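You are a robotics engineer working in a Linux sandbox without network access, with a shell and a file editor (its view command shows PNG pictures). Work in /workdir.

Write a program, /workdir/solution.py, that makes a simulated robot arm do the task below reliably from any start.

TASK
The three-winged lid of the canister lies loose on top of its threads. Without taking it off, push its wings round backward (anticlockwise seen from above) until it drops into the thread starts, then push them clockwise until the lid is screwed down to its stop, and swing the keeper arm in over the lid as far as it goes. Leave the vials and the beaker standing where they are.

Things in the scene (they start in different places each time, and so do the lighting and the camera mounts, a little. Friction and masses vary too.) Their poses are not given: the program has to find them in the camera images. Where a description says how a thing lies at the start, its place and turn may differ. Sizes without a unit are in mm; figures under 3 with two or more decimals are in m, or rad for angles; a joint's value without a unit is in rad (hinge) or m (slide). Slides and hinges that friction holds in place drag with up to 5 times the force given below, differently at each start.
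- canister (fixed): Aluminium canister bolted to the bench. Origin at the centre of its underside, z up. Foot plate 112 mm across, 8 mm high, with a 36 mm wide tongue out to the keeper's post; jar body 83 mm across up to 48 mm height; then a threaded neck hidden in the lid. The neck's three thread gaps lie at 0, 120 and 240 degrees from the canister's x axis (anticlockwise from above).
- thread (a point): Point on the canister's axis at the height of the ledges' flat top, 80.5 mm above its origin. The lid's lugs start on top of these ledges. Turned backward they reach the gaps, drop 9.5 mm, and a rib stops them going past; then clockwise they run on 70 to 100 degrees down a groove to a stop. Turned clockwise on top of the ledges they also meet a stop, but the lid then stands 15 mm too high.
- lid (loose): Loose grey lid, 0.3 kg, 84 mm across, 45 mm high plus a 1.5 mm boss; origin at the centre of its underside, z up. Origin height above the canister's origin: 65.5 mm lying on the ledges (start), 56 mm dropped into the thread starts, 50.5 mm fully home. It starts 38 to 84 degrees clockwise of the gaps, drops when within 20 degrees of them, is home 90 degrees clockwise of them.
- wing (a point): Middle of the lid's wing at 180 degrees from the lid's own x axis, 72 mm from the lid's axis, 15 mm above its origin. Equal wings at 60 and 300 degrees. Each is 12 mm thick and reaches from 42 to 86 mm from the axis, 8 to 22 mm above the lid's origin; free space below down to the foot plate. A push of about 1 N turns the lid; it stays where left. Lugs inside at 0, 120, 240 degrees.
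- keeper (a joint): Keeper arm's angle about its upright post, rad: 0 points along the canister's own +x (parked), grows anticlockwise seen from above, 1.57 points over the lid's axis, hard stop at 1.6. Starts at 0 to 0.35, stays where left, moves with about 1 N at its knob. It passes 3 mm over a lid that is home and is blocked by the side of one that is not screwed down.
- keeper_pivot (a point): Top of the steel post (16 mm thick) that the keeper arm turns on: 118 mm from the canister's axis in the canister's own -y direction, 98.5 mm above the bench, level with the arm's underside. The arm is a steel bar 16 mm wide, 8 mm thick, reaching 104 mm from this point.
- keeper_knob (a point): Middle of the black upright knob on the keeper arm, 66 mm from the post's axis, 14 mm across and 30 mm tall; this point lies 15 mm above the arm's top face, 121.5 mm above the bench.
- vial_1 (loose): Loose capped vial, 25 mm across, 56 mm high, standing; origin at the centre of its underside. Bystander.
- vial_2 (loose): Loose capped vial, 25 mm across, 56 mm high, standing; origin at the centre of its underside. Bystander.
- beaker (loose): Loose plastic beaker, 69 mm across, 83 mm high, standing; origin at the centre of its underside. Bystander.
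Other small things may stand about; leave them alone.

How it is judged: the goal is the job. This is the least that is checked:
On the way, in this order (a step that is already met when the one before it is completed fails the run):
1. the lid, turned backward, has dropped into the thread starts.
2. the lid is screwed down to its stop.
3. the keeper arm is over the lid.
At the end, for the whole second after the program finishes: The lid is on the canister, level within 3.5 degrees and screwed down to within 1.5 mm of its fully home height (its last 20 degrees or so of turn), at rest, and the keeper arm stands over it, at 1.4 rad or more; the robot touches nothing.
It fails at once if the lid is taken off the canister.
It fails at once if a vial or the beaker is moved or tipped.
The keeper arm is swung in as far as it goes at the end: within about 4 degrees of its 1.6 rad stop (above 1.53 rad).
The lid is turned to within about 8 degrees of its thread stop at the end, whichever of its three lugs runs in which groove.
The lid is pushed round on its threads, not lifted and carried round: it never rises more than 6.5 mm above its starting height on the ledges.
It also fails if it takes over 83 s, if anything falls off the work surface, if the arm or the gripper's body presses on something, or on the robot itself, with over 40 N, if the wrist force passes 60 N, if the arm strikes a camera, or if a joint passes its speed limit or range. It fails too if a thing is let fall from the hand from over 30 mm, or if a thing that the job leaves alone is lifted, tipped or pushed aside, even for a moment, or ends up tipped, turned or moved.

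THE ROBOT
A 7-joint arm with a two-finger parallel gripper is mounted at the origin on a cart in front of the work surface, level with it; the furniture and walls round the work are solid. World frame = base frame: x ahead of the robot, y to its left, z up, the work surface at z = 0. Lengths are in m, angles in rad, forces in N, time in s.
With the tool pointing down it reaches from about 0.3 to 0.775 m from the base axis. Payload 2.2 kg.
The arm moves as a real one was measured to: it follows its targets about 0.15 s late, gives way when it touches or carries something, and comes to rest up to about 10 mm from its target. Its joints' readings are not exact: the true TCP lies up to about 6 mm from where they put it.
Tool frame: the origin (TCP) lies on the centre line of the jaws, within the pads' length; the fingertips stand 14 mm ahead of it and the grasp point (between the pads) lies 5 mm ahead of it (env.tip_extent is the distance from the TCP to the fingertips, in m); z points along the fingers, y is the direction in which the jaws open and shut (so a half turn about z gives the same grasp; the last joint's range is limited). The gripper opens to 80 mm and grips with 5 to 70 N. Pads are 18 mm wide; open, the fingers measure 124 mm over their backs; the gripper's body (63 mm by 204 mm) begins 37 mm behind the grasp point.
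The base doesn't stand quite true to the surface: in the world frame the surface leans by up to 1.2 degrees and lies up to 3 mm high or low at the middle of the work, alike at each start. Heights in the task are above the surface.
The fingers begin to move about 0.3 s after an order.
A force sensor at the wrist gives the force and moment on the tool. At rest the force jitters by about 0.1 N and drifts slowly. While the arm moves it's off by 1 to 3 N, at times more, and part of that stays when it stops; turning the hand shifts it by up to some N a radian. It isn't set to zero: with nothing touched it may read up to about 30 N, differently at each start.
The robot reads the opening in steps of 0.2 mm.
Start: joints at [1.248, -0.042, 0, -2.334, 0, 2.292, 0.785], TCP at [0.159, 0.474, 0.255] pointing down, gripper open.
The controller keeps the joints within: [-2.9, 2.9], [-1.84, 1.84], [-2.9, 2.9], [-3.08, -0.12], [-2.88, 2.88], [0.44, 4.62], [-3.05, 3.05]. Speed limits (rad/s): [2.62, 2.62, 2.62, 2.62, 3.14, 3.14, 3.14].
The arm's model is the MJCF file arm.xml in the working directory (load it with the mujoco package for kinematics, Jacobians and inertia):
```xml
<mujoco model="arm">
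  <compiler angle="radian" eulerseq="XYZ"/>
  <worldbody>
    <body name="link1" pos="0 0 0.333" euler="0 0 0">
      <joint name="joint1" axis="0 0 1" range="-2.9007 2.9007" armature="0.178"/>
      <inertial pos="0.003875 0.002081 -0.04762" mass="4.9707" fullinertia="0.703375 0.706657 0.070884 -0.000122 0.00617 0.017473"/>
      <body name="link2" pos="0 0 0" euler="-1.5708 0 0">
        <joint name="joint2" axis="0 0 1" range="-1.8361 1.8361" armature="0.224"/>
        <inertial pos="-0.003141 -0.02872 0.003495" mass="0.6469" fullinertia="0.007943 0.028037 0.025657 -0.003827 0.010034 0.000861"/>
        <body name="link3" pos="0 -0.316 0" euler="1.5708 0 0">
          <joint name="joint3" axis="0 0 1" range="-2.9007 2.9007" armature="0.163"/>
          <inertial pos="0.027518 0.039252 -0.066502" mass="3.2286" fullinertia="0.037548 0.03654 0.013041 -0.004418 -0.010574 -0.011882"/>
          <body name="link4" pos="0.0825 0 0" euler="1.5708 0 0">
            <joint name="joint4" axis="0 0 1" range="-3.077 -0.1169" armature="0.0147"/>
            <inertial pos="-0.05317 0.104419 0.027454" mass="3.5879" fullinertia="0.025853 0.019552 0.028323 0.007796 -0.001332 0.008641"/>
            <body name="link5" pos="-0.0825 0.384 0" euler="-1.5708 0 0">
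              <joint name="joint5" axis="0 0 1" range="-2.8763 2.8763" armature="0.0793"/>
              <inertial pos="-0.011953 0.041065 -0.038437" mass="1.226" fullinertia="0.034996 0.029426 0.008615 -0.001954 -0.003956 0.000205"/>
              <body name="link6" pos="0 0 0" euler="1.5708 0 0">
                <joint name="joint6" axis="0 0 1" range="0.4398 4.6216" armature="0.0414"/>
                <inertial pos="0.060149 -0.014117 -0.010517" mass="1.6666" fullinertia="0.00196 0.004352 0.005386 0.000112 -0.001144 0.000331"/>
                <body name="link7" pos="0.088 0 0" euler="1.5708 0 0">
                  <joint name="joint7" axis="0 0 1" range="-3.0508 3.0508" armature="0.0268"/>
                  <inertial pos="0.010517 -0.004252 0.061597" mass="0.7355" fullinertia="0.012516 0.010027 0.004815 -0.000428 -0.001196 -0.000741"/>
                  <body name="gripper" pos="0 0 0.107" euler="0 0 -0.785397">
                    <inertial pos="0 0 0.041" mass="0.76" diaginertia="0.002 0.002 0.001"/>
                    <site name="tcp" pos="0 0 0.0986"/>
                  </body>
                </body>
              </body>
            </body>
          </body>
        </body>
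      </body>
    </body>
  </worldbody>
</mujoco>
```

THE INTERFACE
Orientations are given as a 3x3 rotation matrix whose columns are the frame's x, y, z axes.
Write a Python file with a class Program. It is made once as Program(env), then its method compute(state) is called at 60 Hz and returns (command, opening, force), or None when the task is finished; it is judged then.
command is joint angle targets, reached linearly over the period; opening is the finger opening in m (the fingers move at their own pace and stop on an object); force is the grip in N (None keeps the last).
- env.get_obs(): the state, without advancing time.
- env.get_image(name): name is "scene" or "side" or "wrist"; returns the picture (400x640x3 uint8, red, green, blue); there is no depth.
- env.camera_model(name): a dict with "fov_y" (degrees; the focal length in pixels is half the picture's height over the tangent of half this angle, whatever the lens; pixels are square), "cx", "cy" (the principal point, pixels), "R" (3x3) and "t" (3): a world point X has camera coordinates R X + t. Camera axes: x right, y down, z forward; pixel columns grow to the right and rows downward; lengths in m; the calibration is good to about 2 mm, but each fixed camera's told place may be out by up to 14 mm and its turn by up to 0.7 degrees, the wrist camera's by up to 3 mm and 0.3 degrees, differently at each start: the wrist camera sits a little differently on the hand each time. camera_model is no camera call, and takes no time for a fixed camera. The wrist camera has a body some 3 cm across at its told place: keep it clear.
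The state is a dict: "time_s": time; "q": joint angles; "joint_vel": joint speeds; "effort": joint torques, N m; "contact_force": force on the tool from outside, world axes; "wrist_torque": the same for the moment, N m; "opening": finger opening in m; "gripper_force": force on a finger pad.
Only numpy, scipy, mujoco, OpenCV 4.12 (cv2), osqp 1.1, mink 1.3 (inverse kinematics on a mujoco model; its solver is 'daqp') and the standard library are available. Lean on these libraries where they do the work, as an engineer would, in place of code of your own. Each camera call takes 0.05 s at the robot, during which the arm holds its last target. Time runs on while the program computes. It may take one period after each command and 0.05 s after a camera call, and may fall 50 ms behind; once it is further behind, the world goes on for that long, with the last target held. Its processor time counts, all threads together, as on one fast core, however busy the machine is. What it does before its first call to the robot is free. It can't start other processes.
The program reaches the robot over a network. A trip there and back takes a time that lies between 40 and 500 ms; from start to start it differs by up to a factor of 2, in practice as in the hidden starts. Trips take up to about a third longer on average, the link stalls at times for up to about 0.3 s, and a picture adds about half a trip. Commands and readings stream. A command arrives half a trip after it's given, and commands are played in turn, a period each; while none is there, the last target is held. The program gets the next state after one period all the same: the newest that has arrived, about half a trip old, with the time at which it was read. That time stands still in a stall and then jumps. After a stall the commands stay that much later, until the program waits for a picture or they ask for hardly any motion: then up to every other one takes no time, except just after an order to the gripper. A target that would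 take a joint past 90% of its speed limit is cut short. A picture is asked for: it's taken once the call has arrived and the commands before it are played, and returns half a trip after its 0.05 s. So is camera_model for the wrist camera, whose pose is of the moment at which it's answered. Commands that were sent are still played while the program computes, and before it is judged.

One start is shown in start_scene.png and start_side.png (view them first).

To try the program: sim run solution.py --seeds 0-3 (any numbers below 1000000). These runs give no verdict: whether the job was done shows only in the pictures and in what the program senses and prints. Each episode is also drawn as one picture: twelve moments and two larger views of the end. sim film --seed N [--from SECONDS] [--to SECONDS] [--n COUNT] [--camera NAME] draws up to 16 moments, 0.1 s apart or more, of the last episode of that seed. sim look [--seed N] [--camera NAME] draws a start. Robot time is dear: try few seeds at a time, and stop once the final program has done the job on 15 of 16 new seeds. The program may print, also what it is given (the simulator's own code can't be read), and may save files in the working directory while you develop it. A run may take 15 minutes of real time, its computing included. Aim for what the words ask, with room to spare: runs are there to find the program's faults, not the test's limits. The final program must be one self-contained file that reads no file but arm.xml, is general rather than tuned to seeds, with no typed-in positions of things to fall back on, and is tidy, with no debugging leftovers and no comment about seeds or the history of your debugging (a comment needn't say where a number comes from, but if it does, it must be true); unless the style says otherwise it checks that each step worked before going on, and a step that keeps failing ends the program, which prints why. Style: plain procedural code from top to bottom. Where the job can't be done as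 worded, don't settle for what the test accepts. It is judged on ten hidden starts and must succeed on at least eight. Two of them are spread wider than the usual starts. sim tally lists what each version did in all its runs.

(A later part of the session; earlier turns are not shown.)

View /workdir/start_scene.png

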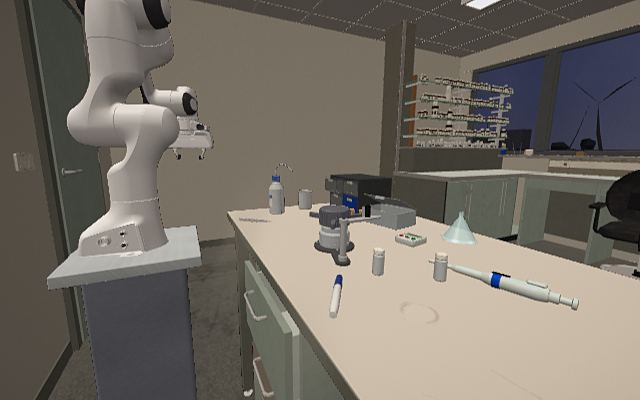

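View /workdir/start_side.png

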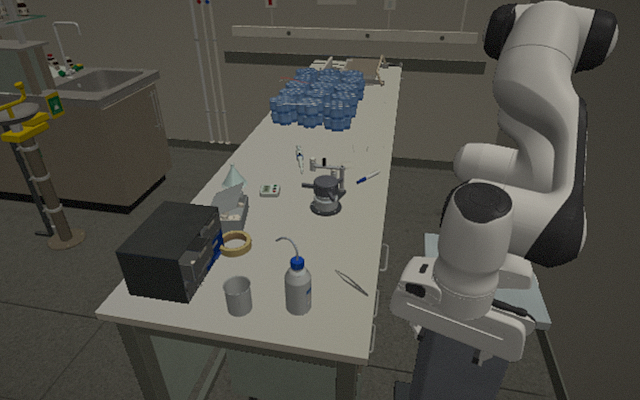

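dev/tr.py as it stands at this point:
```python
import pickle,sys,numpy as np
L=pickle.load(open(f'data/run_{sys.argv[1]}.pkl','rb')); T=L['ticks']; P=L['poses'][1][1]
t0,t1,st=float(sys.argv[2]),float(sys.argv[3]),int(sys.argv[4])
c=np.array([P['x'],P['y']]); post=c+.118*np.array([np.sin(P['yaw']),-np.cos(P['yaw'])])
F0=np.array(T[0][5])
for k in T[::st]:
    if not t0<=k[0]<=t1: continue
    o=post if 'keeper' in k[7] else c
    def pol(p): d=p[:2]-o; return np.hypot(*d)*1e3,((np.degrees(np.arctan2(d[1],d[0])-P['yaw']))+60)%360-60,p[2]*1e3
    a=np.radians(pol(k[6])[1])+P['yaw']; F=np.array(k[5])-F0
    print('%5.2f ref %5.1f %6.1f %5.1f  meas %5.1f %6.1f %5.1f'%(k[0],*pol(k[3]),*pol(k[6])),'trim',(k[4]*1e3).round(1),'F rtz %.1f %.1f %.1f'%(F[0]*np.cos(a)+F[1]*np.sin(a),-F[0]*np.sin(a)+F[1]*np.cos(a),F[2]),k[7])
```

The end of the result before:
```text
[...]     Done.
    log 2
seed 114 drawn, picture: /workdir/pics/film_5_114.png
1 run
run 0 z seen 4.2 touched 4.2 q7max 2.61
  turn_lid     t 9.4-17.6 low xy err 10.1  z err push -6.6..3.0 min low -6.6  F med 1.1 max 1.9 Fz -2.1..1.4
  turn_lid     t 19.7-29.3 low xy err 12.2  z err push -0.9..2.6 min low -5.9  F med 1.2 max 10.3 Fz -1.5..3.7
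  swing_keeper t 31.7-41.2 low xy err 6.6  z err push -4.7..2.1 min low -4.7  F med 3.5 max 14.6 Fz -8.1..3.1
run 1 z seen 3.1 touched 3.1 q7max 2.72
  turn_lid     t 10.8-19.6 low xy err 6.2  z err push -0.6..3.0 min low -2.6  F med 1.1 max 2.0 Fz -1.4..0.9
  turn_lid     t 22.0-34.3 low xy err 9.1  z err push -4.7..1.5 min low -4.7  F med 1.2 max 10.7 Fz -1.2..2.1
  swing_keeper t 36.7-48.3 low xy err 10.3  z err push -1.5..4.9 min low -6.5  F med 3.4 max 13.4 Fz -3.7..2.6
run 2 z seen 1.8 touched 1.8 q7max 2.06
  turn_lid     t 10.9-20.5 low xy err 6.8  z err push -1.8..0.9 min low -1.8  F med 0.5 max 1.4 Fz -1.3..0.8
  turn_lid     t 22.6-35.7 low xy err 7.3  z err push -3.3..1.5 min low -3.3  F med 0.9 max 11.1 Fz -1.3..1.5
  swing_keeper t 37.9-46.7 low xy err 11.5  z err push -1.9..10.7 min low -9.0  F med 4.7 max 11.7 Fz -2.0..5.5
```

```bash
cd /workdir; python dev/tr.py 2 39 47 8; python dev/tr.py 1 23 34.5 10
```

```bash
cd /workdir; sim film --seed 114 --from 24 --to 46 --n 12 --camera scene
```

```text
39.05 ref  60.4   -1.9 160.7  meas  46.9   58.2 181.2 trim [0.3 0.1 3.4] F rtz -0.3 -0.1 0.2 swing_keeper/push_round/glide
39.18 ref  65.9   -7.8 157.1  meas  43.8   25.0 168.7 trim [0.4 0.1 3.5] F rtz -0.2 -0.5 0.1 swing_keeper/push_round/glide
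39.32 ref  66.4   -8.2 156.8  meas  51.2    2.7 159.2 trim [0.8 0.4 4. ] F rtz 0.1 -0.7 -0.3 swing_keeper/push_round/settle
39.45 ref  66.4   -8.2 156.8  meas  58.8   -6.6 153.5 trim [1.5 0.7 4.6] F rtz 0.2 -0.7 -0.4 swing_keeper/push_round/settle
39.58 ref  66.4   -8.2 156.8  meas  62.1   -8.6 152.5 trim [2.  0.9 5.3] F rtz -0.5 0.1 -0.4 swing_keeper/push_round/settle
39.72 ref  66.4   -8.2 156.8  meas  62.9   -8.7 154.3 trim [2.4 1.  5.8] F rtz -0.4 -0.3 -0.2 swing_keeper/push_round/settle
39.85 ref  66.4   -8.2 156.8  meas  63.6   -8.2 155.2 trim [2.8 1.2 6.1] F rtz -0.7 -0.0 -0.1 swing_keeper/push_round/settle
39.98 ref  66.4   -8.2 156.1  meas  64.2   -7.6 155.5 trim [2.9 1.2 6.2] F rtz -0.6 -0.1 -0.4 swing_keeper/push_round/glide
40.12 ref  66.4   -8.2 150.5  meas  64.6   -7.2 155.9 trim [3.  1.2 6.2] F rtz -0.6 -0.1 -0.2 swing_keeper/push_round/glide
40.24 ref  66.4   -8.2 141.1  meas  65.0   -7.2 156.3 trim [3.  1.1 6.2] F rtz -0.8 -0.1 -0.4 swing_keeper/push_round/glide
40.38 ref  66.4   -8.2 130.7  meas  65.7   -7.5 154.9 trim [3.1 1.1 6.2] F rtz -0.6 0.0 0.4 swing_keeper/push_round/glide
40.52 ref  66.4   -8.2 122.5  meas  64.4   -6.9 143.7 trim [3.1 1.  6.2] F rtz -0.0 -0.2 0.1 swing_keeper/push_round/glide
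40.65 ref  66.4   -8.2 118.9  meas  62.7   -5.9 127.2 trim [3.3 1.  6.2] F rtz -0.5 -0.1 -0.4 swing_keeper/push_round/glide
40.78 ref  66.4   -8.2 118.8  meas  62.1   -5.6 115.7 trim [3.8 0.7 6.3] F rtz -0.6 0.1 -0.7 swing_keeper/push_round/settle
40.91 ref  66.4   -8.2 118.8  meas  62.6   -5.9 112.8 trim [4.4 0.3 7. ] F rtz -0.6 -0.1 -0.5 swing_keeper/push_round/settle
41.04 ref  66.4   -8.2 118.8  meas  64.5   -6.9 114.7 trim [4.7 0.1 7.7] F rtz -0.7 -0.2 -0.2 swing_keeper/push_round/settle
41.18 ref  66.4   -8.0 118.8  meas  67.7   -8.6 118.2 trim [4.8 0.  8. ] F rtz -0.5 0.3 0.1 swing_keeper/push_round
41.32 ref  66.4   -6.3 118.8  meas  69.1   -9.2 119.7 trim [4.4 0.1 8. ] F rtz -0.4 -0.2 -0.1 swing_keeper/push_round
41.45 ref  66.3   -3.3 118.8  meas  69.3   -8.9 119.7 trim [4.1 0.3 7.9] F rtz -0.9 -0.5 -0.2 swing_keeper/push_round
41.58 ref  66.3    0.2 118.8  meas  71.1   -6.4 119.9 trim [3.6 0.3 7.8] F rtz -0.7 0.4 -0.9 swing_keeper/push_round
41.72 ref  66.2    3.7 118.8  meas  76.1   -2.9 125.7 trim [2.6 0.1 7.3] F rtz 0.3 0.1 0.2 swing_keeper/push_round
41.84 ref  66.2    7.1 118.8  meas  77.6   -0.1 129.5 trim [ 1.6 -0.1  6.2] F rtz -0.1 -0.2 0.5 swing_keeper/push_round
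41.98 ref  66.1   10.6 118.8  meas  75.1    3.0 127.9 trim [ 0.5 -0.5  5.1] F rtz -0.5 -0.1 0.2 swing_keeper/push_round
42.12 ref  66.1   14.1 118.8  meas  73.6    5.8 125.7 trim [-0.5 -0.8  4.1] F rtz -0.9 -0.2 -0.2 swing_keeper/push_round
42.25 ref  66.0   17.5 118.8  meas  73.7    7.0 125.4 trim [-1.4 -1.1  3.2] F rtz 2.0 -3.5 -0.1 swing_keeper/push_round
42.38 ref  66.0   21.0 118.8  meas  74.1    8.4 125.4 trim [-2.4 -1.4  2.4] F rtz 2.5 -3.9 0.8 swing_keeper/push_round
42.52 ref  65.9   24.5 118.8  meas  74.2   11.4 125.4 trim [-3.4 -1.8  1.5] F rtz 2.7 -3.6 1.2 swing_keeper/push_round
42.65 ref  65.8   28.0 118.8  meas  74.3   14.7 125.5 trim [-4.4 -2.3  0.6] F rtz 3.8 -3.2 2.2 swing_keeper/push_round
42.77 ref  65.8   31.4 118.8  meas  74.3   17.8 125.5 trim [-5.4 -2.8 -0.3] F rtz 4.8 -3.3 2.5 swing_keeper/push_round
42.92 ref  65.7   34.9 118.8  meas  72.8   21.6 124.4 trim [-6.2 -3.3 -1.1] F rtz 4.2 -3.6 2.2 swing_keeper/push_round
43.05 ref  65.7   38.4 118.8  meas  70.9   25.0 123.1 trim [-6.8 -3.8 -1.7] F rtz 3.8 -3.3 1.9 swing_keeper/push_round
43.18 ref  65.6   41.9 118.8  meas  68.8   28.5 121.7 trim [-7.2 -4.1 -2.2] F rtz 3.8 -2.9 2.4 swing_keeper/push_round
43.32 ref  65.6   45.4 118.8  meas  67.8   32.2 121.1 trim [-7.5 -4.3 -2.5] F rtz 4.1 -3.5 1.6 swing_keeper/push_round
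43.45 ref  65.5   48.9 118.8  meas  66.7   36.0 120.4 trim [-7.6 -4.5 -2.8] F rtz 3.4 -3.7 1.4 swing_keeper/push_round
43.58 ref  65.5   52.4 118.8  meas  66.1   39.7 120.1 trim [-7.6 -4.5 -3. ] F rtz 3.6 -3.4 2.3 swing_keeper/push_round
43.72 ref  65.5   55.9 118.8  meas  66.1   43.4 120.2 trim [-7.7 -4.6 -3.1] F rtz 3.7 -3.3 2.6 swing_keeper/push_round
43.85 ref  65.4   59.4 118.8  meas  66.0   47.1 120.2 trim [-7.7 -4.6 -3.3] F rtz 3.5 -2.9 2.0 swing_keeper/push_round
43.98 ref  65.4   62.9 118.8  meas  65.7   51.0 120.0 trim [-7.7 -4.7 -3.5] F rtz 3.3 -3.6 2.8 swing_keeper/push_round
44.12 ref  65.3   66.4 118.8  meas  65.5   54.6 119.8 trim [-7.7 -4.7 -3.6] F rtz 2.9 -3.2 3.2 swing_keeper/push_round
44.25 ref  65.3   69.9 118.8  meas  65.5   58.3 119.9 trim [-7.7 -4.7 -3.8] F rtz 1.8 -3.6 3.1 swing_keeper/push_round
44.39 ref  65.3   73.4 118.8  meas  65.2   62.2 119.9 trim [-7.7 -4.7 -3.9] F rtz 3.0 -3.1 3.1 swing_keeper/push_round
44.52 ref  65.2   76.6 118.8  meas  64.3   66.2 119.2 trim [-7.7 -4.6 -4. ] F rtz 3.7 -3.5 2.1 swing_keeper/push_round
44.65 ref  65.2   78.2 118.8  meas  62.6   70.8 118.3 trim [-7.7 -4.6 -4. ] F rtz 3.9 -3.0 1.8 swing_keeper/push_round
44.78 ref  65.2   79.4 118.8  meas  61.5   75.2 117.7 trim [-7.7 -4.4 -3.9] F rtz 3.4 -3.2 2.1 swing_keeper/push_round
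44.92 ref  65.2   80.6 118.8  meas  61.4   77.1 118.1 trim [-7.7 -4.3 -3.9] F rtz 3.7 -5.4 0.5 swing_keeper/push_round
45.05 ref  65.2   81.8 118.8  meas  61.4   77.1 117.9 trim [-7.7 -4.1 -3.9] F rtz 4.8 -6.3 1.6 swing_keeper/push_round
45.18 ref  65.2   82.9 118.8  meas  61.6   77.1 118.1 trim [-7.7 -4.  -3.8] F rtz 4.9 -7.6 0.8 swing_keeper/push_round
45.32 ref  65.2   84.1 118.8  meas  61.8   77.2 118.1 trim [-7.7 -3.8 -3.8] F rtz 5.1 -8.3 1.0 swing_keeper/push_round
45.45 ref  65.1   84.4 118.8  meas  61.9   77.2 118.1 trim [-7.7 -3.7 -3.8] F rtz 5.2 -9.3 0.4 swing_keeper/push_round/glide
45.59 ref  64.4   80.6 118.8  meas  62.1   77.2 118.2 trim [-7.8 -3.6 -3.7] F rtz 5.3 -10.2 0.5 swing_keeper/push_round/glide
45.72 ref  63.8   73.8 118.8  meas  62.3   77.1 118.3 trim [-7.8 -3.5 -3.7] F rtz 4.6 -9.7 0.1 swing_keeper/push_round/glide
45.85 ref  64.2   66.4 118.8  meas  62.8   77.2 117.2 trim [-7.8 -3.4 -3.7] F rtz 0.8 -8.8 5.1 swing_keeper/push_round/glide
45.98 ref  65.1   61.4 118.8  meas  62.9   76.7 117.1 trim [-7.8 -3.4 -3.6] F rtz -0.7 -2.7 2.0 swing_keeper/push_round/glide
46.05 ref  65.4   60.1 118.9  meas  63.1   76.7 115.7 trim [-7.8 -3.3 -3.5] F rtz -0.6 -0.4 0.3 swing_keeper/push_round/glide
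46.25 ref  65.4   60.1 124.1  meas  64.3   72.4 110.5 trim [-7.8 -3.4 -3.2] F rtz -0.3 -0.1 0.1 swing_keeper/push_round/glide
46.38 ref  65.4   60.1 135.4  meas  64.5   69.5 109.9 trim [-7.8 -3.4 -2.9] F rtz -0.6 0.1 -0.1 swing_keeper/push_round/glide
46.52 ref  65.4   60.1 147.8  meas  63.2   64.1 115.1 trim [-7.8 -3.4 -2.6] F rtz -0.5 0.2 -0.8 swing_keeper/push_round/glide
46.65 ref  65.4   60.1 155.7  meas  62.5   57.5 129.8 trim [-7.8 -3.3 -2.6] F rtz -0.3 -0.8 -0.6 swing_keeper/push_round/glide
46.78 ref  68.1  297.7 157.7  meas  73.7  297.3 144.6 trim [-7.9 -3.1 -2.6] F rtz 0.5 -0.9 0.1 inspect/look/glide
46.92 ref  52.1  293.5 168.6  meas  72.7  296.9 156.9 trim [-8.  -3.  -2.6] F rtz 0.2 -0.7 0.2 inspect/look/glide
23.02 ref  68.9  205.9 158.1  meas  70.0  208.4 150.4 trim [1.  0.3 2. ] F rtz -0.3 0.6 0.3 turn_lid/push_round/settle
23.18 ref  68.9  205.9 158.1  meas  68.1  208.5 152.3 trim [1.  0.8 3.1] F rtz 0.1 0.4 -0.3 turn_lid/push_round/settle
23.35 ref  68.9  205.9 158.1  meas  64.8  208.8 155.2 trim [0.6 1.4 3.8] F rtz -0.5 0.5 -0.2 turn_lid/push_round/settle
23.52 ref  68.9  205.9 158.1  meas  62.8  208.3 159.8 trim [-0.3  1.9  3.9] F rtz -0.4 0.2 -0.1 turn_lid/push_round/settle
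23.68 ref  68.9  205.9 158.1  meas  63.4  207.1 163.0 trim [-1.3  2.3  3.3] F rtz -0.1 0.8 0.5 turn_lid/push_round/settle
23.81 ref  68.9  205.9 158.1  meas  66.9  206.1 160.7 trim [-1.8  2.4  2.7] F rtz -1.0 0.4 0.0 turn_lid/push_round/settle
24.02 ref  68.9  205.9 156.6  meas  71.7  205.5 157.1 trim [-1.7  2.4  2.7] F rtz -0.2 0.4 -0.3 turn_lid/push_round/glide
24.06 ref  68.9  205.9 151.6  meas  71.6  205.5 157.2 trim [-1.6  2.3  2.7] F rtz -0.3 0.6 -0.3 turn_lid/push_round/glide
24.35 ref  68.9  205.9 143.3  meas  72.4  205.4 156.6 trim [-1.5  2.3  2.7] F rtz -0.6 0.7 0.1 turn_lid/push_round/glide
24.52 ref  68.9  205.9 132.6  meas  74.2  205.4 155.2 trim [-1.3  2.3  2.7] F rtz -0.7 1.0 1.1 turn_lid/push_round/glide
24.68 ref  68.9  205.9 120.1  meas  78.7  205.2 147.6 trim [-0.9  2.2  2.7] F rtz 0.1 0.2 0.2 turn_lid/push_round/glide
24.85 ref  68.9  205.9 107.0  meas  78.9  205.2 139.4 trim [-0.5  2.1  2.7] F rtz -0.6 0.7 0.1 turn_lid/push_round/glide
25.02 ref  68.9  205.9  94.3  meas  79.0  205.2 128.8 trim [-0.1  2.1  2.7] F rtz -0.4 0.9 0.2 turn_lid/push_round/glide
25.18 ref  68.9  205.9  82.9  meas  79.0  205.2 116.5 trim [0.3 2.  2.7] F rtz -0.3 0.9 -0.0 turn_lid/push_round/glide
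25.35 ref  68.9  205.9  73.9  meas  78.2  205.2 104.2 trim [0.7 2.  2.7] F rtz 0.2 0.8 0.1 turn_lid/push_round/glide
25.52 ref  68.9  205.9  67.8  meas  75.7  205.3  94.0 trim [1.1 1.9 2.7] F rtz -0.3 0.9 -0.4 turn_lid/push_round/glide
25.68 ref  68.9  205.9  65.2  meas  69.8  205.5  86.7 trim [1.3 1.9 2.7] F rtz -0.1 0.6 0.3 turn_lid/push_round/glide
25.85 ref  68.9  205.9  65.1  meas  67.4  205.6  78.3 trim [1.1 1.8 2.7] F rtz -0.5 0.8 0.1 turn_lid/push_round/settle
26.02 ref  68.9  205.9  65.1  meas  67.0  205.6  71.1 trim [0.9 1.8 2.7] F rtz -0.3 0.6 0.1 turn_lid/push_round/settle
26.18 ref  68.9  205.9  65.1  meas  66.1  205.6  68.2 trim [0.5 1.7 2.7] F rtz -0.5 0.7 -0.1 turn_lid/push_round/settle
26.36 ref  68.9  205.9  65.1  meas  65.9  205.6  68.1 trim [-0.   1.7  2.5] F rtz -0.3 0.8 0.1 turn_lid/push_round/settle
26.52 ref  68.9  205.9  65.1  meas  65.9  205.6  68.1 trim [-0.5  1.6  2. ] F rtz -0.3 0.7 0.0 turn_lid/push_round/settle
26.69 ref  68.9  205.9  65.1  meas  66.2  205.6  67.9 trim [-1.   1.6  1.6] F rtz -0.5 0.6 0.2 turn_lid/push_round/settle
26.85 ref  68.9  205.8  65.1  meas  68.6  205.5  66.7 trim [-1.3  1.6  1.2] F rtz 0.0 0.7 0.1 turn_lid/push_round
26.92 ref  68.9  204.1  65.1  meas  70.1  205.5  65.9 trim [-1.1  1.5  1. ] F rtz -0.5 0.5 -0.1 turn_lid/push_round
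27.18 ref  68.8  200.3  65.1  meas  75.8  205.3  62.5 trim [-0.6  1.5  1.1] F rtz -0.4 0.6 0.2 turn_lid/push_round
27.34 ref  68.7  196.1  65.1  meas  77.8  205.2  60.7 trim [0.7 1.4 1.8] F rtz -0.5 0.4 -0.1 turn_lid/push_round
27.52 ref  68.6  191.9  65.1  meas  77.6  203.5  60.5 trim [2.1 1.3 2.5] F rtz -0.7 0.7 0.2 turn_lid/push_round
27.68 ref  68.5  187.8  65.1  meas  75.6  199.3  61.7 trim [3.3 1.2 3.3] F rtz 0.0 0.8 -0.8 turn_lid/push_round
27.85 ref  68.5  183.6  65.1  meas  70.4  194.6  64.7 trim [3.9 1.  3.5] F rtz -0.5 0.7 0.5 turn_lid/push_round
28.02 ref  68.4  179.4  65.1  meas  70.9  190.9  64.4 trim [4.2 0.9 3.6] F rtz -0.5 0.7 0.1 turn_lid/push_round
28.19 ref  68.3  175.2  65.1  meas  70.0  186.5  65.0 trim [4.5 0.8 3.7] F rtz -0.4 1.1 0.1 turn_lid/push_round
28.36 ref  68.2  171.0  65.1  meas  69.5  182.3  65.3 trim [4.7 0.7 3.7] F rtz -0.1 0.9 0.4 turn_lid/push_round
28.42 ref  68.1  166.8  65.1  meas  69.4  180.8  65.4 trim [4.9 0.7 3.6] F rtz 0.2 1.4 0.6 turn_lid/push_round
28.68 ref  68.0  162.6  65.1  meas  69.0  174.1  65.4 trim [5.  0.6 3.6] F rtz -0.6 0.8 0.2 turn_lid/push_round
28.84 ref  67.9  158.4  65.1  meas  68.9  170.3  65.4 trim [5.1 0.6 3.5] F rtz -0.5 1.2 -0.2 turn_lid/push_round
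29.02 ref  67.8  154.1  65.1  meas  68.5  166.4  65.3 trim [5.2 0.5 3.5] F rtz -0.4 0.5 0.2 turn_lid/push_round
29.19 ref  67.7  149.9  65.1  meas  68.2  162.2  65.3 trim [5.2 0.5 3.5] F rtz -1.0 1.2 0.1 turn_lid/push_round
29.35 ref  67.6  145.7  65.1  meas  68.1  158.1  65.3 trim [5.3 0.5 3.5] F rtz -0.6 0.9 0.5 turn_lid/push_round
29.52 ref  67.5  141.4  65.1  meas  67.9  153.8  65.2 trim [5.3 0.4 3.5] F rtz -0.2 0.8 -0.3 turn_lid/push_round
29.69 ref  67.4  137.2  65.1  meas  67.8  149.6  65.2 trim [5.3 0.4 3.4] F rtz -0.9 0.7 -0.4 turn_lid/push_round
29.85 ref  67.3  132.9  65.1  meas  67.8  145.6  65.2 trim [5.3 0.4 3.4] F rtz -0.7 0.4 -0.2 turn_lid/push_round
30.02 ref  67.2  128.7  65.1  meas  67.7  141.5  65.1 trim [5.3 0.3 3.4] F rtz -1.0 0.8 -0.2 turn_lid/push_round
30.15 ref  67.1  124.4  65.1  meas  67.6  138.2  65.1 trim [5.4 0.3 3.4] F rtz -0.9 1.0 0.3 turn_lid/push_round
30.35 ref  67.1  120.1  65.1  meas  67.6  133.1  65.1 trim [5.4 0.3 3.4] F rtz -1.0 0.4 -0.4 turn_lid/push_round
30.52 ref  67.0  115.9  65.1  meas  67.5  128.9  65.0 trim [5.4 0.2 3.4] F rtz -1.2 0.6 0.2 turn_lid/push_round
30.69 ref  66.9  112.1  65.1  meas  67.4  124.5  65.0 trim [5.4 0.2 3.5] F rtz -0.9 0.8 0.3 turn_lid/push_round
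30.86 ref  66.9  110.3  65.1  meas  67.4  120.3  65.0 trim [5.4 0.2 3.5] F rtz -0.8 0.7 0.1 turn_lid/push_round
31.02 ref  66.9  108.9  65.1  meas  67.6  116.3  64.9 trim [5.4 0.2 3.5] F rtz -0.9 0.6 0.0 turn_lid/push_round
31.18 ref  66.9  107.5  65.1  meas  68.1  112.5  64.8 trim [5.4 0.1 3.5] F rtz -1.0 0.3 0.2 turn_lid/push_round
31.35 ref  66.9  106.0  65.1  meas  68.4  110.7  64.3 trim [5.4 0.1 3.5] F rtz -1.1 1.3 0.9 turn_lid/push_round
31.52 ref  66.8  104.6  65.1  meas  68.6  110.3  64.5 trim [ 5.4 -0.   3.6] F rtz -0.2 2.2 0.8 turn_lid/push_round
31.69 ref  66.8  103.2  65.1  meas  68.7  109.9  64.4 trim [ 5.4 -0.1  3.6] F rtz 1.3 3.4 1.0 turn_lid/push_round
31.82 ref  66.8  101.7  65.1  meas  68.8  109.6  64.5 trim [ 5.4 -0.2  3.6] F rtz 2.3 3.9 1.3 turn_lid/push_round
32.02 ref  66.8  100.3  65.1  meas  69.0  109.2  64.5 trim [ 5.5 -0.3  3.7] F rtz 4.1 5.7 1.6 turn_lid/push_round
32.19 ref  66.5  101.1  65.1  meas  69.2  108.9  64.5 trim [ 5.7 -0.5  3.7] F rtz 4.8 6.8 1.6 turn_lid/push_round/glide
32.35 ref  65.6  107.8  65.1  meas  69.5  108.6  64.4 trim [ 5.9 -0.7  3.7] F rtz 5.4 8.0 1.5 turn_lid/push_round/glide
32.52 ref  65.8  116.9  65.1  meas  69.8  108.4  64.2 trim [ 5.8 -0.9  3.8] F rtz 5.7 8.9 1.7 turn_lid/push_round/glide
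32.69 ref  66.9  123.0  65.1  meas  69.9  108.4  64.2 trim [ 5.8 -1.1  3.8] F rtz 3.5 8.7 1.4 turn_lid/push_round/glide
32.85 ref  67.1  123.8  65.6  meas  69.4  109.1  65.2 trim [ 5.8 -1.3  3.8] F rtz -0.4 5.1 -1.2 turn_lid/push_round/glide
33.02 ref  67.1  123.8  70.4  meas  68.8  110.8  66.3 trim [ 5.8 -1.5  3.8] F rtz -0.8 -0.2 -0.1 turn_lid/push_round/glide
33.19 ref  67.1  123.8  79.9  meas  68.1  114.7  67.8 trim [ 5.8 -1.6  3.7] F rtz -0.9 -0.5 0.3 turn_lid/push_round/glide
33.36 ref  67.1  123.8  93.1  meas  67.8  117.8  68.3 trim [ 5.7 -1.7  3.6] F rtz -1.1 -0.6 0.5 turn_lid/push_round/glide
33.51 ref  67.1  123.8 108.5  meas  67.7  120.7  68.1 trim [ 5.5 -1.7  3.5] F rtz -0.8 0.5 -0.5 turn_lid/push_round/glide
33.68 ref  67.1  123.8 124.2  meas  67.7  119.9  76.9 trim [ 5.3 -1.8  3.5] F rtz -1.0 -0.3 0.0 turn_lid/push_round/glide
33.86 ref  67.1  123.8 138.5  meas  67.8  119.1  92.5 trim [ 5.  -1.8  3.5] F rtz -1.2 -0.6 0.2 turn_lid/push_round/glide
34.02 ref  67.1  123.8 149.6  meas  67.9  119.4 107.8 trim [ 4.7 -1.9  3.5] F rtz -1.0 0.3 0.9 turn_lid/push_round/glide
34.18 ref  67.1  123.8 156.4  meas  68.0  119.4 124.1 trim [ 4.5 -1.9  3.5] F rtz -1.1 0.2 -0.3 turn_lid/push_round/glide
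34.36 ref  67.1  123.9 158.2  meas  68.0  119.0 140.9 trim [ 4.2 -2.   3.5] F rtz -1.0 -0.4 0.2 inspect/look/glide
```

```text
picture: /workdir/pics/part_1_114.png
```

```bash
cd /workdir; cat > dev/id.py <<'E'
import pickle,numpy as np,cv2,mujoco
M=mujoco.MjModel.from_xml_path('arm.xml'); D=mujoco.MjData(M)
def plot(series,W=1800,H=260):
    im=np.full((H,W,3),255,np.uint8); cv2.line(im,(0,H//2),(W,H//2),(200,200,200))
    for t,y,sc,col in series:
        p=np.c_[(t-t0)/(t1-t0)*W,H/2-np.clip(y/sc,-1,1)*H/2].astype(np.int32); cv2.polylines(im,[p],False,col,1)
    return im
L=pickle.load(open('data/run_0.pkl','rb')); T=L['ticks']
t=np.array([k[0] for k in T]); q=np.array([k[1] for k in T]); c=np.array([k[2] for k in T]); e=np.array([k[8] for k in T])
g=[]
for x in q: D.qpos[:]=x; mujoco.mj_forward(M,D); g.append(D.qfrc_bias.copy())
tau=e-np.array(g); t0,t1=5,32; v=np.gradient(q,axis=0)*60
cv2.imwrite('pics/z.png',np.vstack([plot([(t,tau[:,j]-np.median(tau[:,j]),2,(0,0,255)),(t,np.roll(c[:,j],20)-q[:,j],.06,(255,0,0)),(t,v[:,j],.2,(0,160,0))]) for j in (0,1,3,5,4)]))
d=np.diff(t); print(np.unique(d.round(3),return_counts=True))
E
python dev/id.py
```

View /workdir/pics/z.png

```text
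(array([0.   , 0.008, 0.017, 0.025, 0.033, 0.067, 0.075, 0.083, 0.175,
       0.183, 0.192, 0.208, 0.217, 0.225, 0.242, 0.267]), array([ 100,  527, 1307,  499,   39,    1,    2,    2,    1,    1,    1,
          1,    4,    1,    1,    1]))
```

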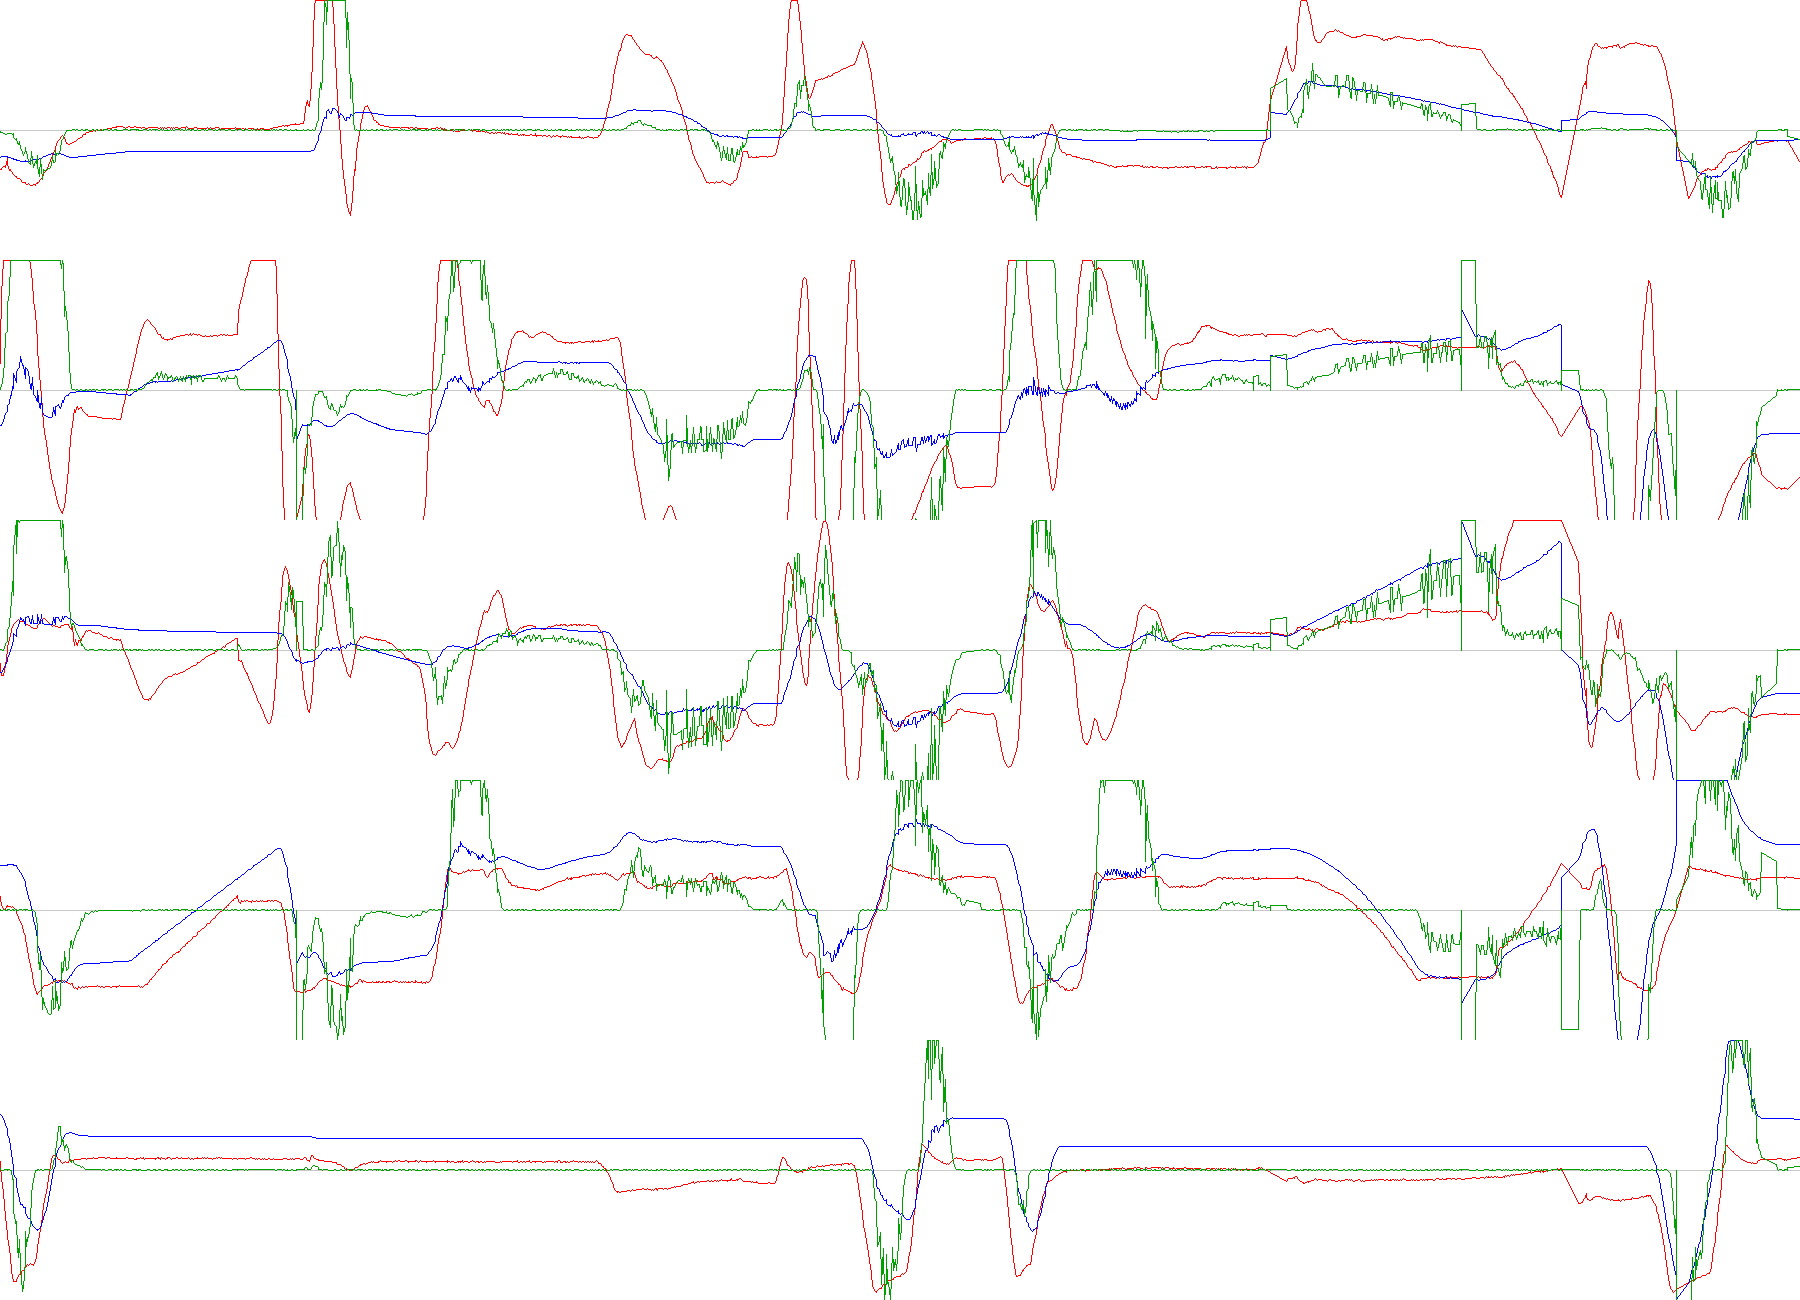

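```bash
cd /workdir; cat > dev/id2.py <<'E'
import pickle,numpy as np,mujoco
from scipy.ndimage import gaussian_filter1d as gf, uniform_filter1d as uf
np.set_printoptions(suppress=True,precision=2,linewidth=160)
M=mujoco.MjModel.from_xml_path('arm.xml'); D=mujoco.MjData(M)
runs=[]
for n in (0,1,2):
    T=pickle.load(open(f'data/run_{n}.pkl','rb'))['ticks']
    t=np.array([k[0] for k in T]); q=np.array([k[1] for k in T]); c=np.array([k[2] for k in T]); e=np.array([k[8] for k in T]); F=np.array([k[5] for k in T])
    tu,iu=np.unique(t,return_index=True); tt=np.arange(0,t[-1],1/120); qq=gf(np.array([np.interp(tt,tu,q[iu,j]) for j in range(7)]).T,4,axis=0)
    vv=np.gradient(qq,axis=0)*120; aa=np.gradient(vv,axis=0)*120; ii=np.clip((t*120).round().astype(int),0,len(tt)-1); v=vv[ii]; a=aa[ii]
    g=[];Jp=[];Jr=[];I=[]
    for x,w,ac in zip(q,v,a):
        D.qpos[:]=x; D.qvel[:]=w; mujoco.mj_forward(M,D); g.append(D.qfrc_bias.copy()); J=np.zeros((6,7)); mujoco.mj_jacSite(M,D,J[:3],J[3:],0); 
        Jf=np.zeros((6,7)); mujoco.mj_jacBody(M,D,Jf[:3],Jf[3:],M.body('gripper').id); Jp.append([J[:3].T@J[:3],Jf[:3].T@Jf[:3]]); Jr.append(J[3:].T@J[3:]); r=np.zeros(7); mujoco.mj_mulM(M,D,r,ac); I.append(r)
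    gap=uf((np.abs(np.diff(t,prepend=0))>.05)*1.,40)>1e-6
    runs.append(dict(t=t,q=q,c=c,v=v,tau=e-np.array(g),Jp=np.array(Jp),Jr=np.array(Jr),I=np.array(I),ok=~gap&(t>4),free=np.linalg.norm(F-F[0],axis=1)<2.2))
def feats(r,d):
    i=np.arange(len(r['t']))-d; e=np.array([np.interp(i,np.arange(len(i)),r['c'][:,j]) for j in range(7)]).T-r['q']; A=[]
    for x in (e,-r['v']):
        A+= [x[:,:,None]*np.eye(7)]+[np.einsum('nij,nj->ni',K,x)[...,None] for K in (r['Jp'][:,0],r['Jp'][:,1],r['Jr'])]
    return np.concatenate(A+[np.broadcast_to(np.eye(7),(len(i),7,7))],2)
w=np.r_[40,30,50,25,35,25,10,0,400,15,4,6,5,5,3,2,1,0,37,2,np.zeros(7)]
ds=np.arange(2,45,.5)
for it in range(6):
    As=[];bs=[]
    for r in runs:
        if 'all' not in r: r['all']=np.array([feats(r,d) for d in ds],dtype=np.float32)
        res=uf(((r['all']@w-r['tau'])**2).sum(2),30,axis=1); k=res.argmin(0); A=r['all'][k,np.arange(len(k))]; m=r['ok']&(abs(r['v']).max(1)<.35)
        As.append(A[m].reshape(-1,27)); bs.append(r['tau'][m].ravel())
    A=np.vstack(As).astype(float); b=np.concatenate(bs); w=np.linalg.lstsq(A,b,rcond=None)[0]
print(w[:10],w[10:20],w[20:],np.std(A@w-b),np.std(b),np.median(ds[k]),sep='\n')
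for j in range(7):
    v=np.concatenate([r['v'][r['ok']&r['free'],j] for r in runs]); f=np.concatenate([(r['tau']-r['I'])[r['ok']&r['free'],j] for r in runs])
    bins=[-1,-.3,-.1,-.03,-.008,.008,.03,.1,.3,1]; print(j,['%.2f(%.2f)'%(np.median(f[m]),np.std(f[m])) if (m:=(v>a)&(v<=b)).sum()>5 else '-' for a,b in zip(bins,bins[1:])])
E
python dev/id2.py
```

```text
[ 38.6   26.37  54.01  27.52  35.44  24.3    7.72  -6.33 714.73  15.71]
[ 6.09  6.18  4.83  6.52  3.87  2.46  0.76 -5.33 48.11  2.44]
[-0.29  0.39 -0.24  0.24  0.02 -0.01  0.02]
0.10733303831004791
1.1451059944922668
11.0
0 ['-1.34(0.03)', '-1.40(0.09)', '-1.34(0.14)', '-1.39(0.12)', '-0.35(0.70)', '0.64(0.14)', '0.70(0.10)', '0.74(0.14)', '0.81(0.12)']
1 ['-2.34(0.22)', '-2.36(0.22)', '-2.25(0.28)', '-2.24(0.25)', '-0.48(1.11)', '0.76(0.18)', '0.72(0.15)', '0.88(0.13)', '0.92(0.13)']
2 ['-', '-', '-1.17(0.15)', '-1.29(0.07)', '-0.34(0.70)', '0.43(0.09)', '0.43(0.11)', '-', '-']
3 ['0.19(0.23)', '0.15(0.23)', '0.01(0.24)', '0.12(0.17)', '0.82(0.50)', '1.53(0.16)', '1.58(0.15)', '1.61(0.17)', '1.64(0.14)']
4 ['-0.91(0.04)', '-0.90(0.06)', '-0.92(0.06)', '-0.87(0.18)', '0.69(0.56)', '0.90(0.05)', '0.90(0.03)', '0.91(0.02)', '0.92(0.01)']
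5 ['-0.51(0.06)', '-0.49(0.08)', '-0.47(0.09)', '-0.45(0.09)', '0.69(0.63)', '1.16(0.09)', '1.16(0.10)', '1.22(0.09)', '1.06(0.04)']
6 ['-0.40(0.04)', '-0.38(0.02)', '-0.38(0.03)', '-0.37(0.12)', '0.35(0.23)', '0.37(0.05)', '0.37(0.01)', '0.38(0.03)', '0.40(0.05)']
```

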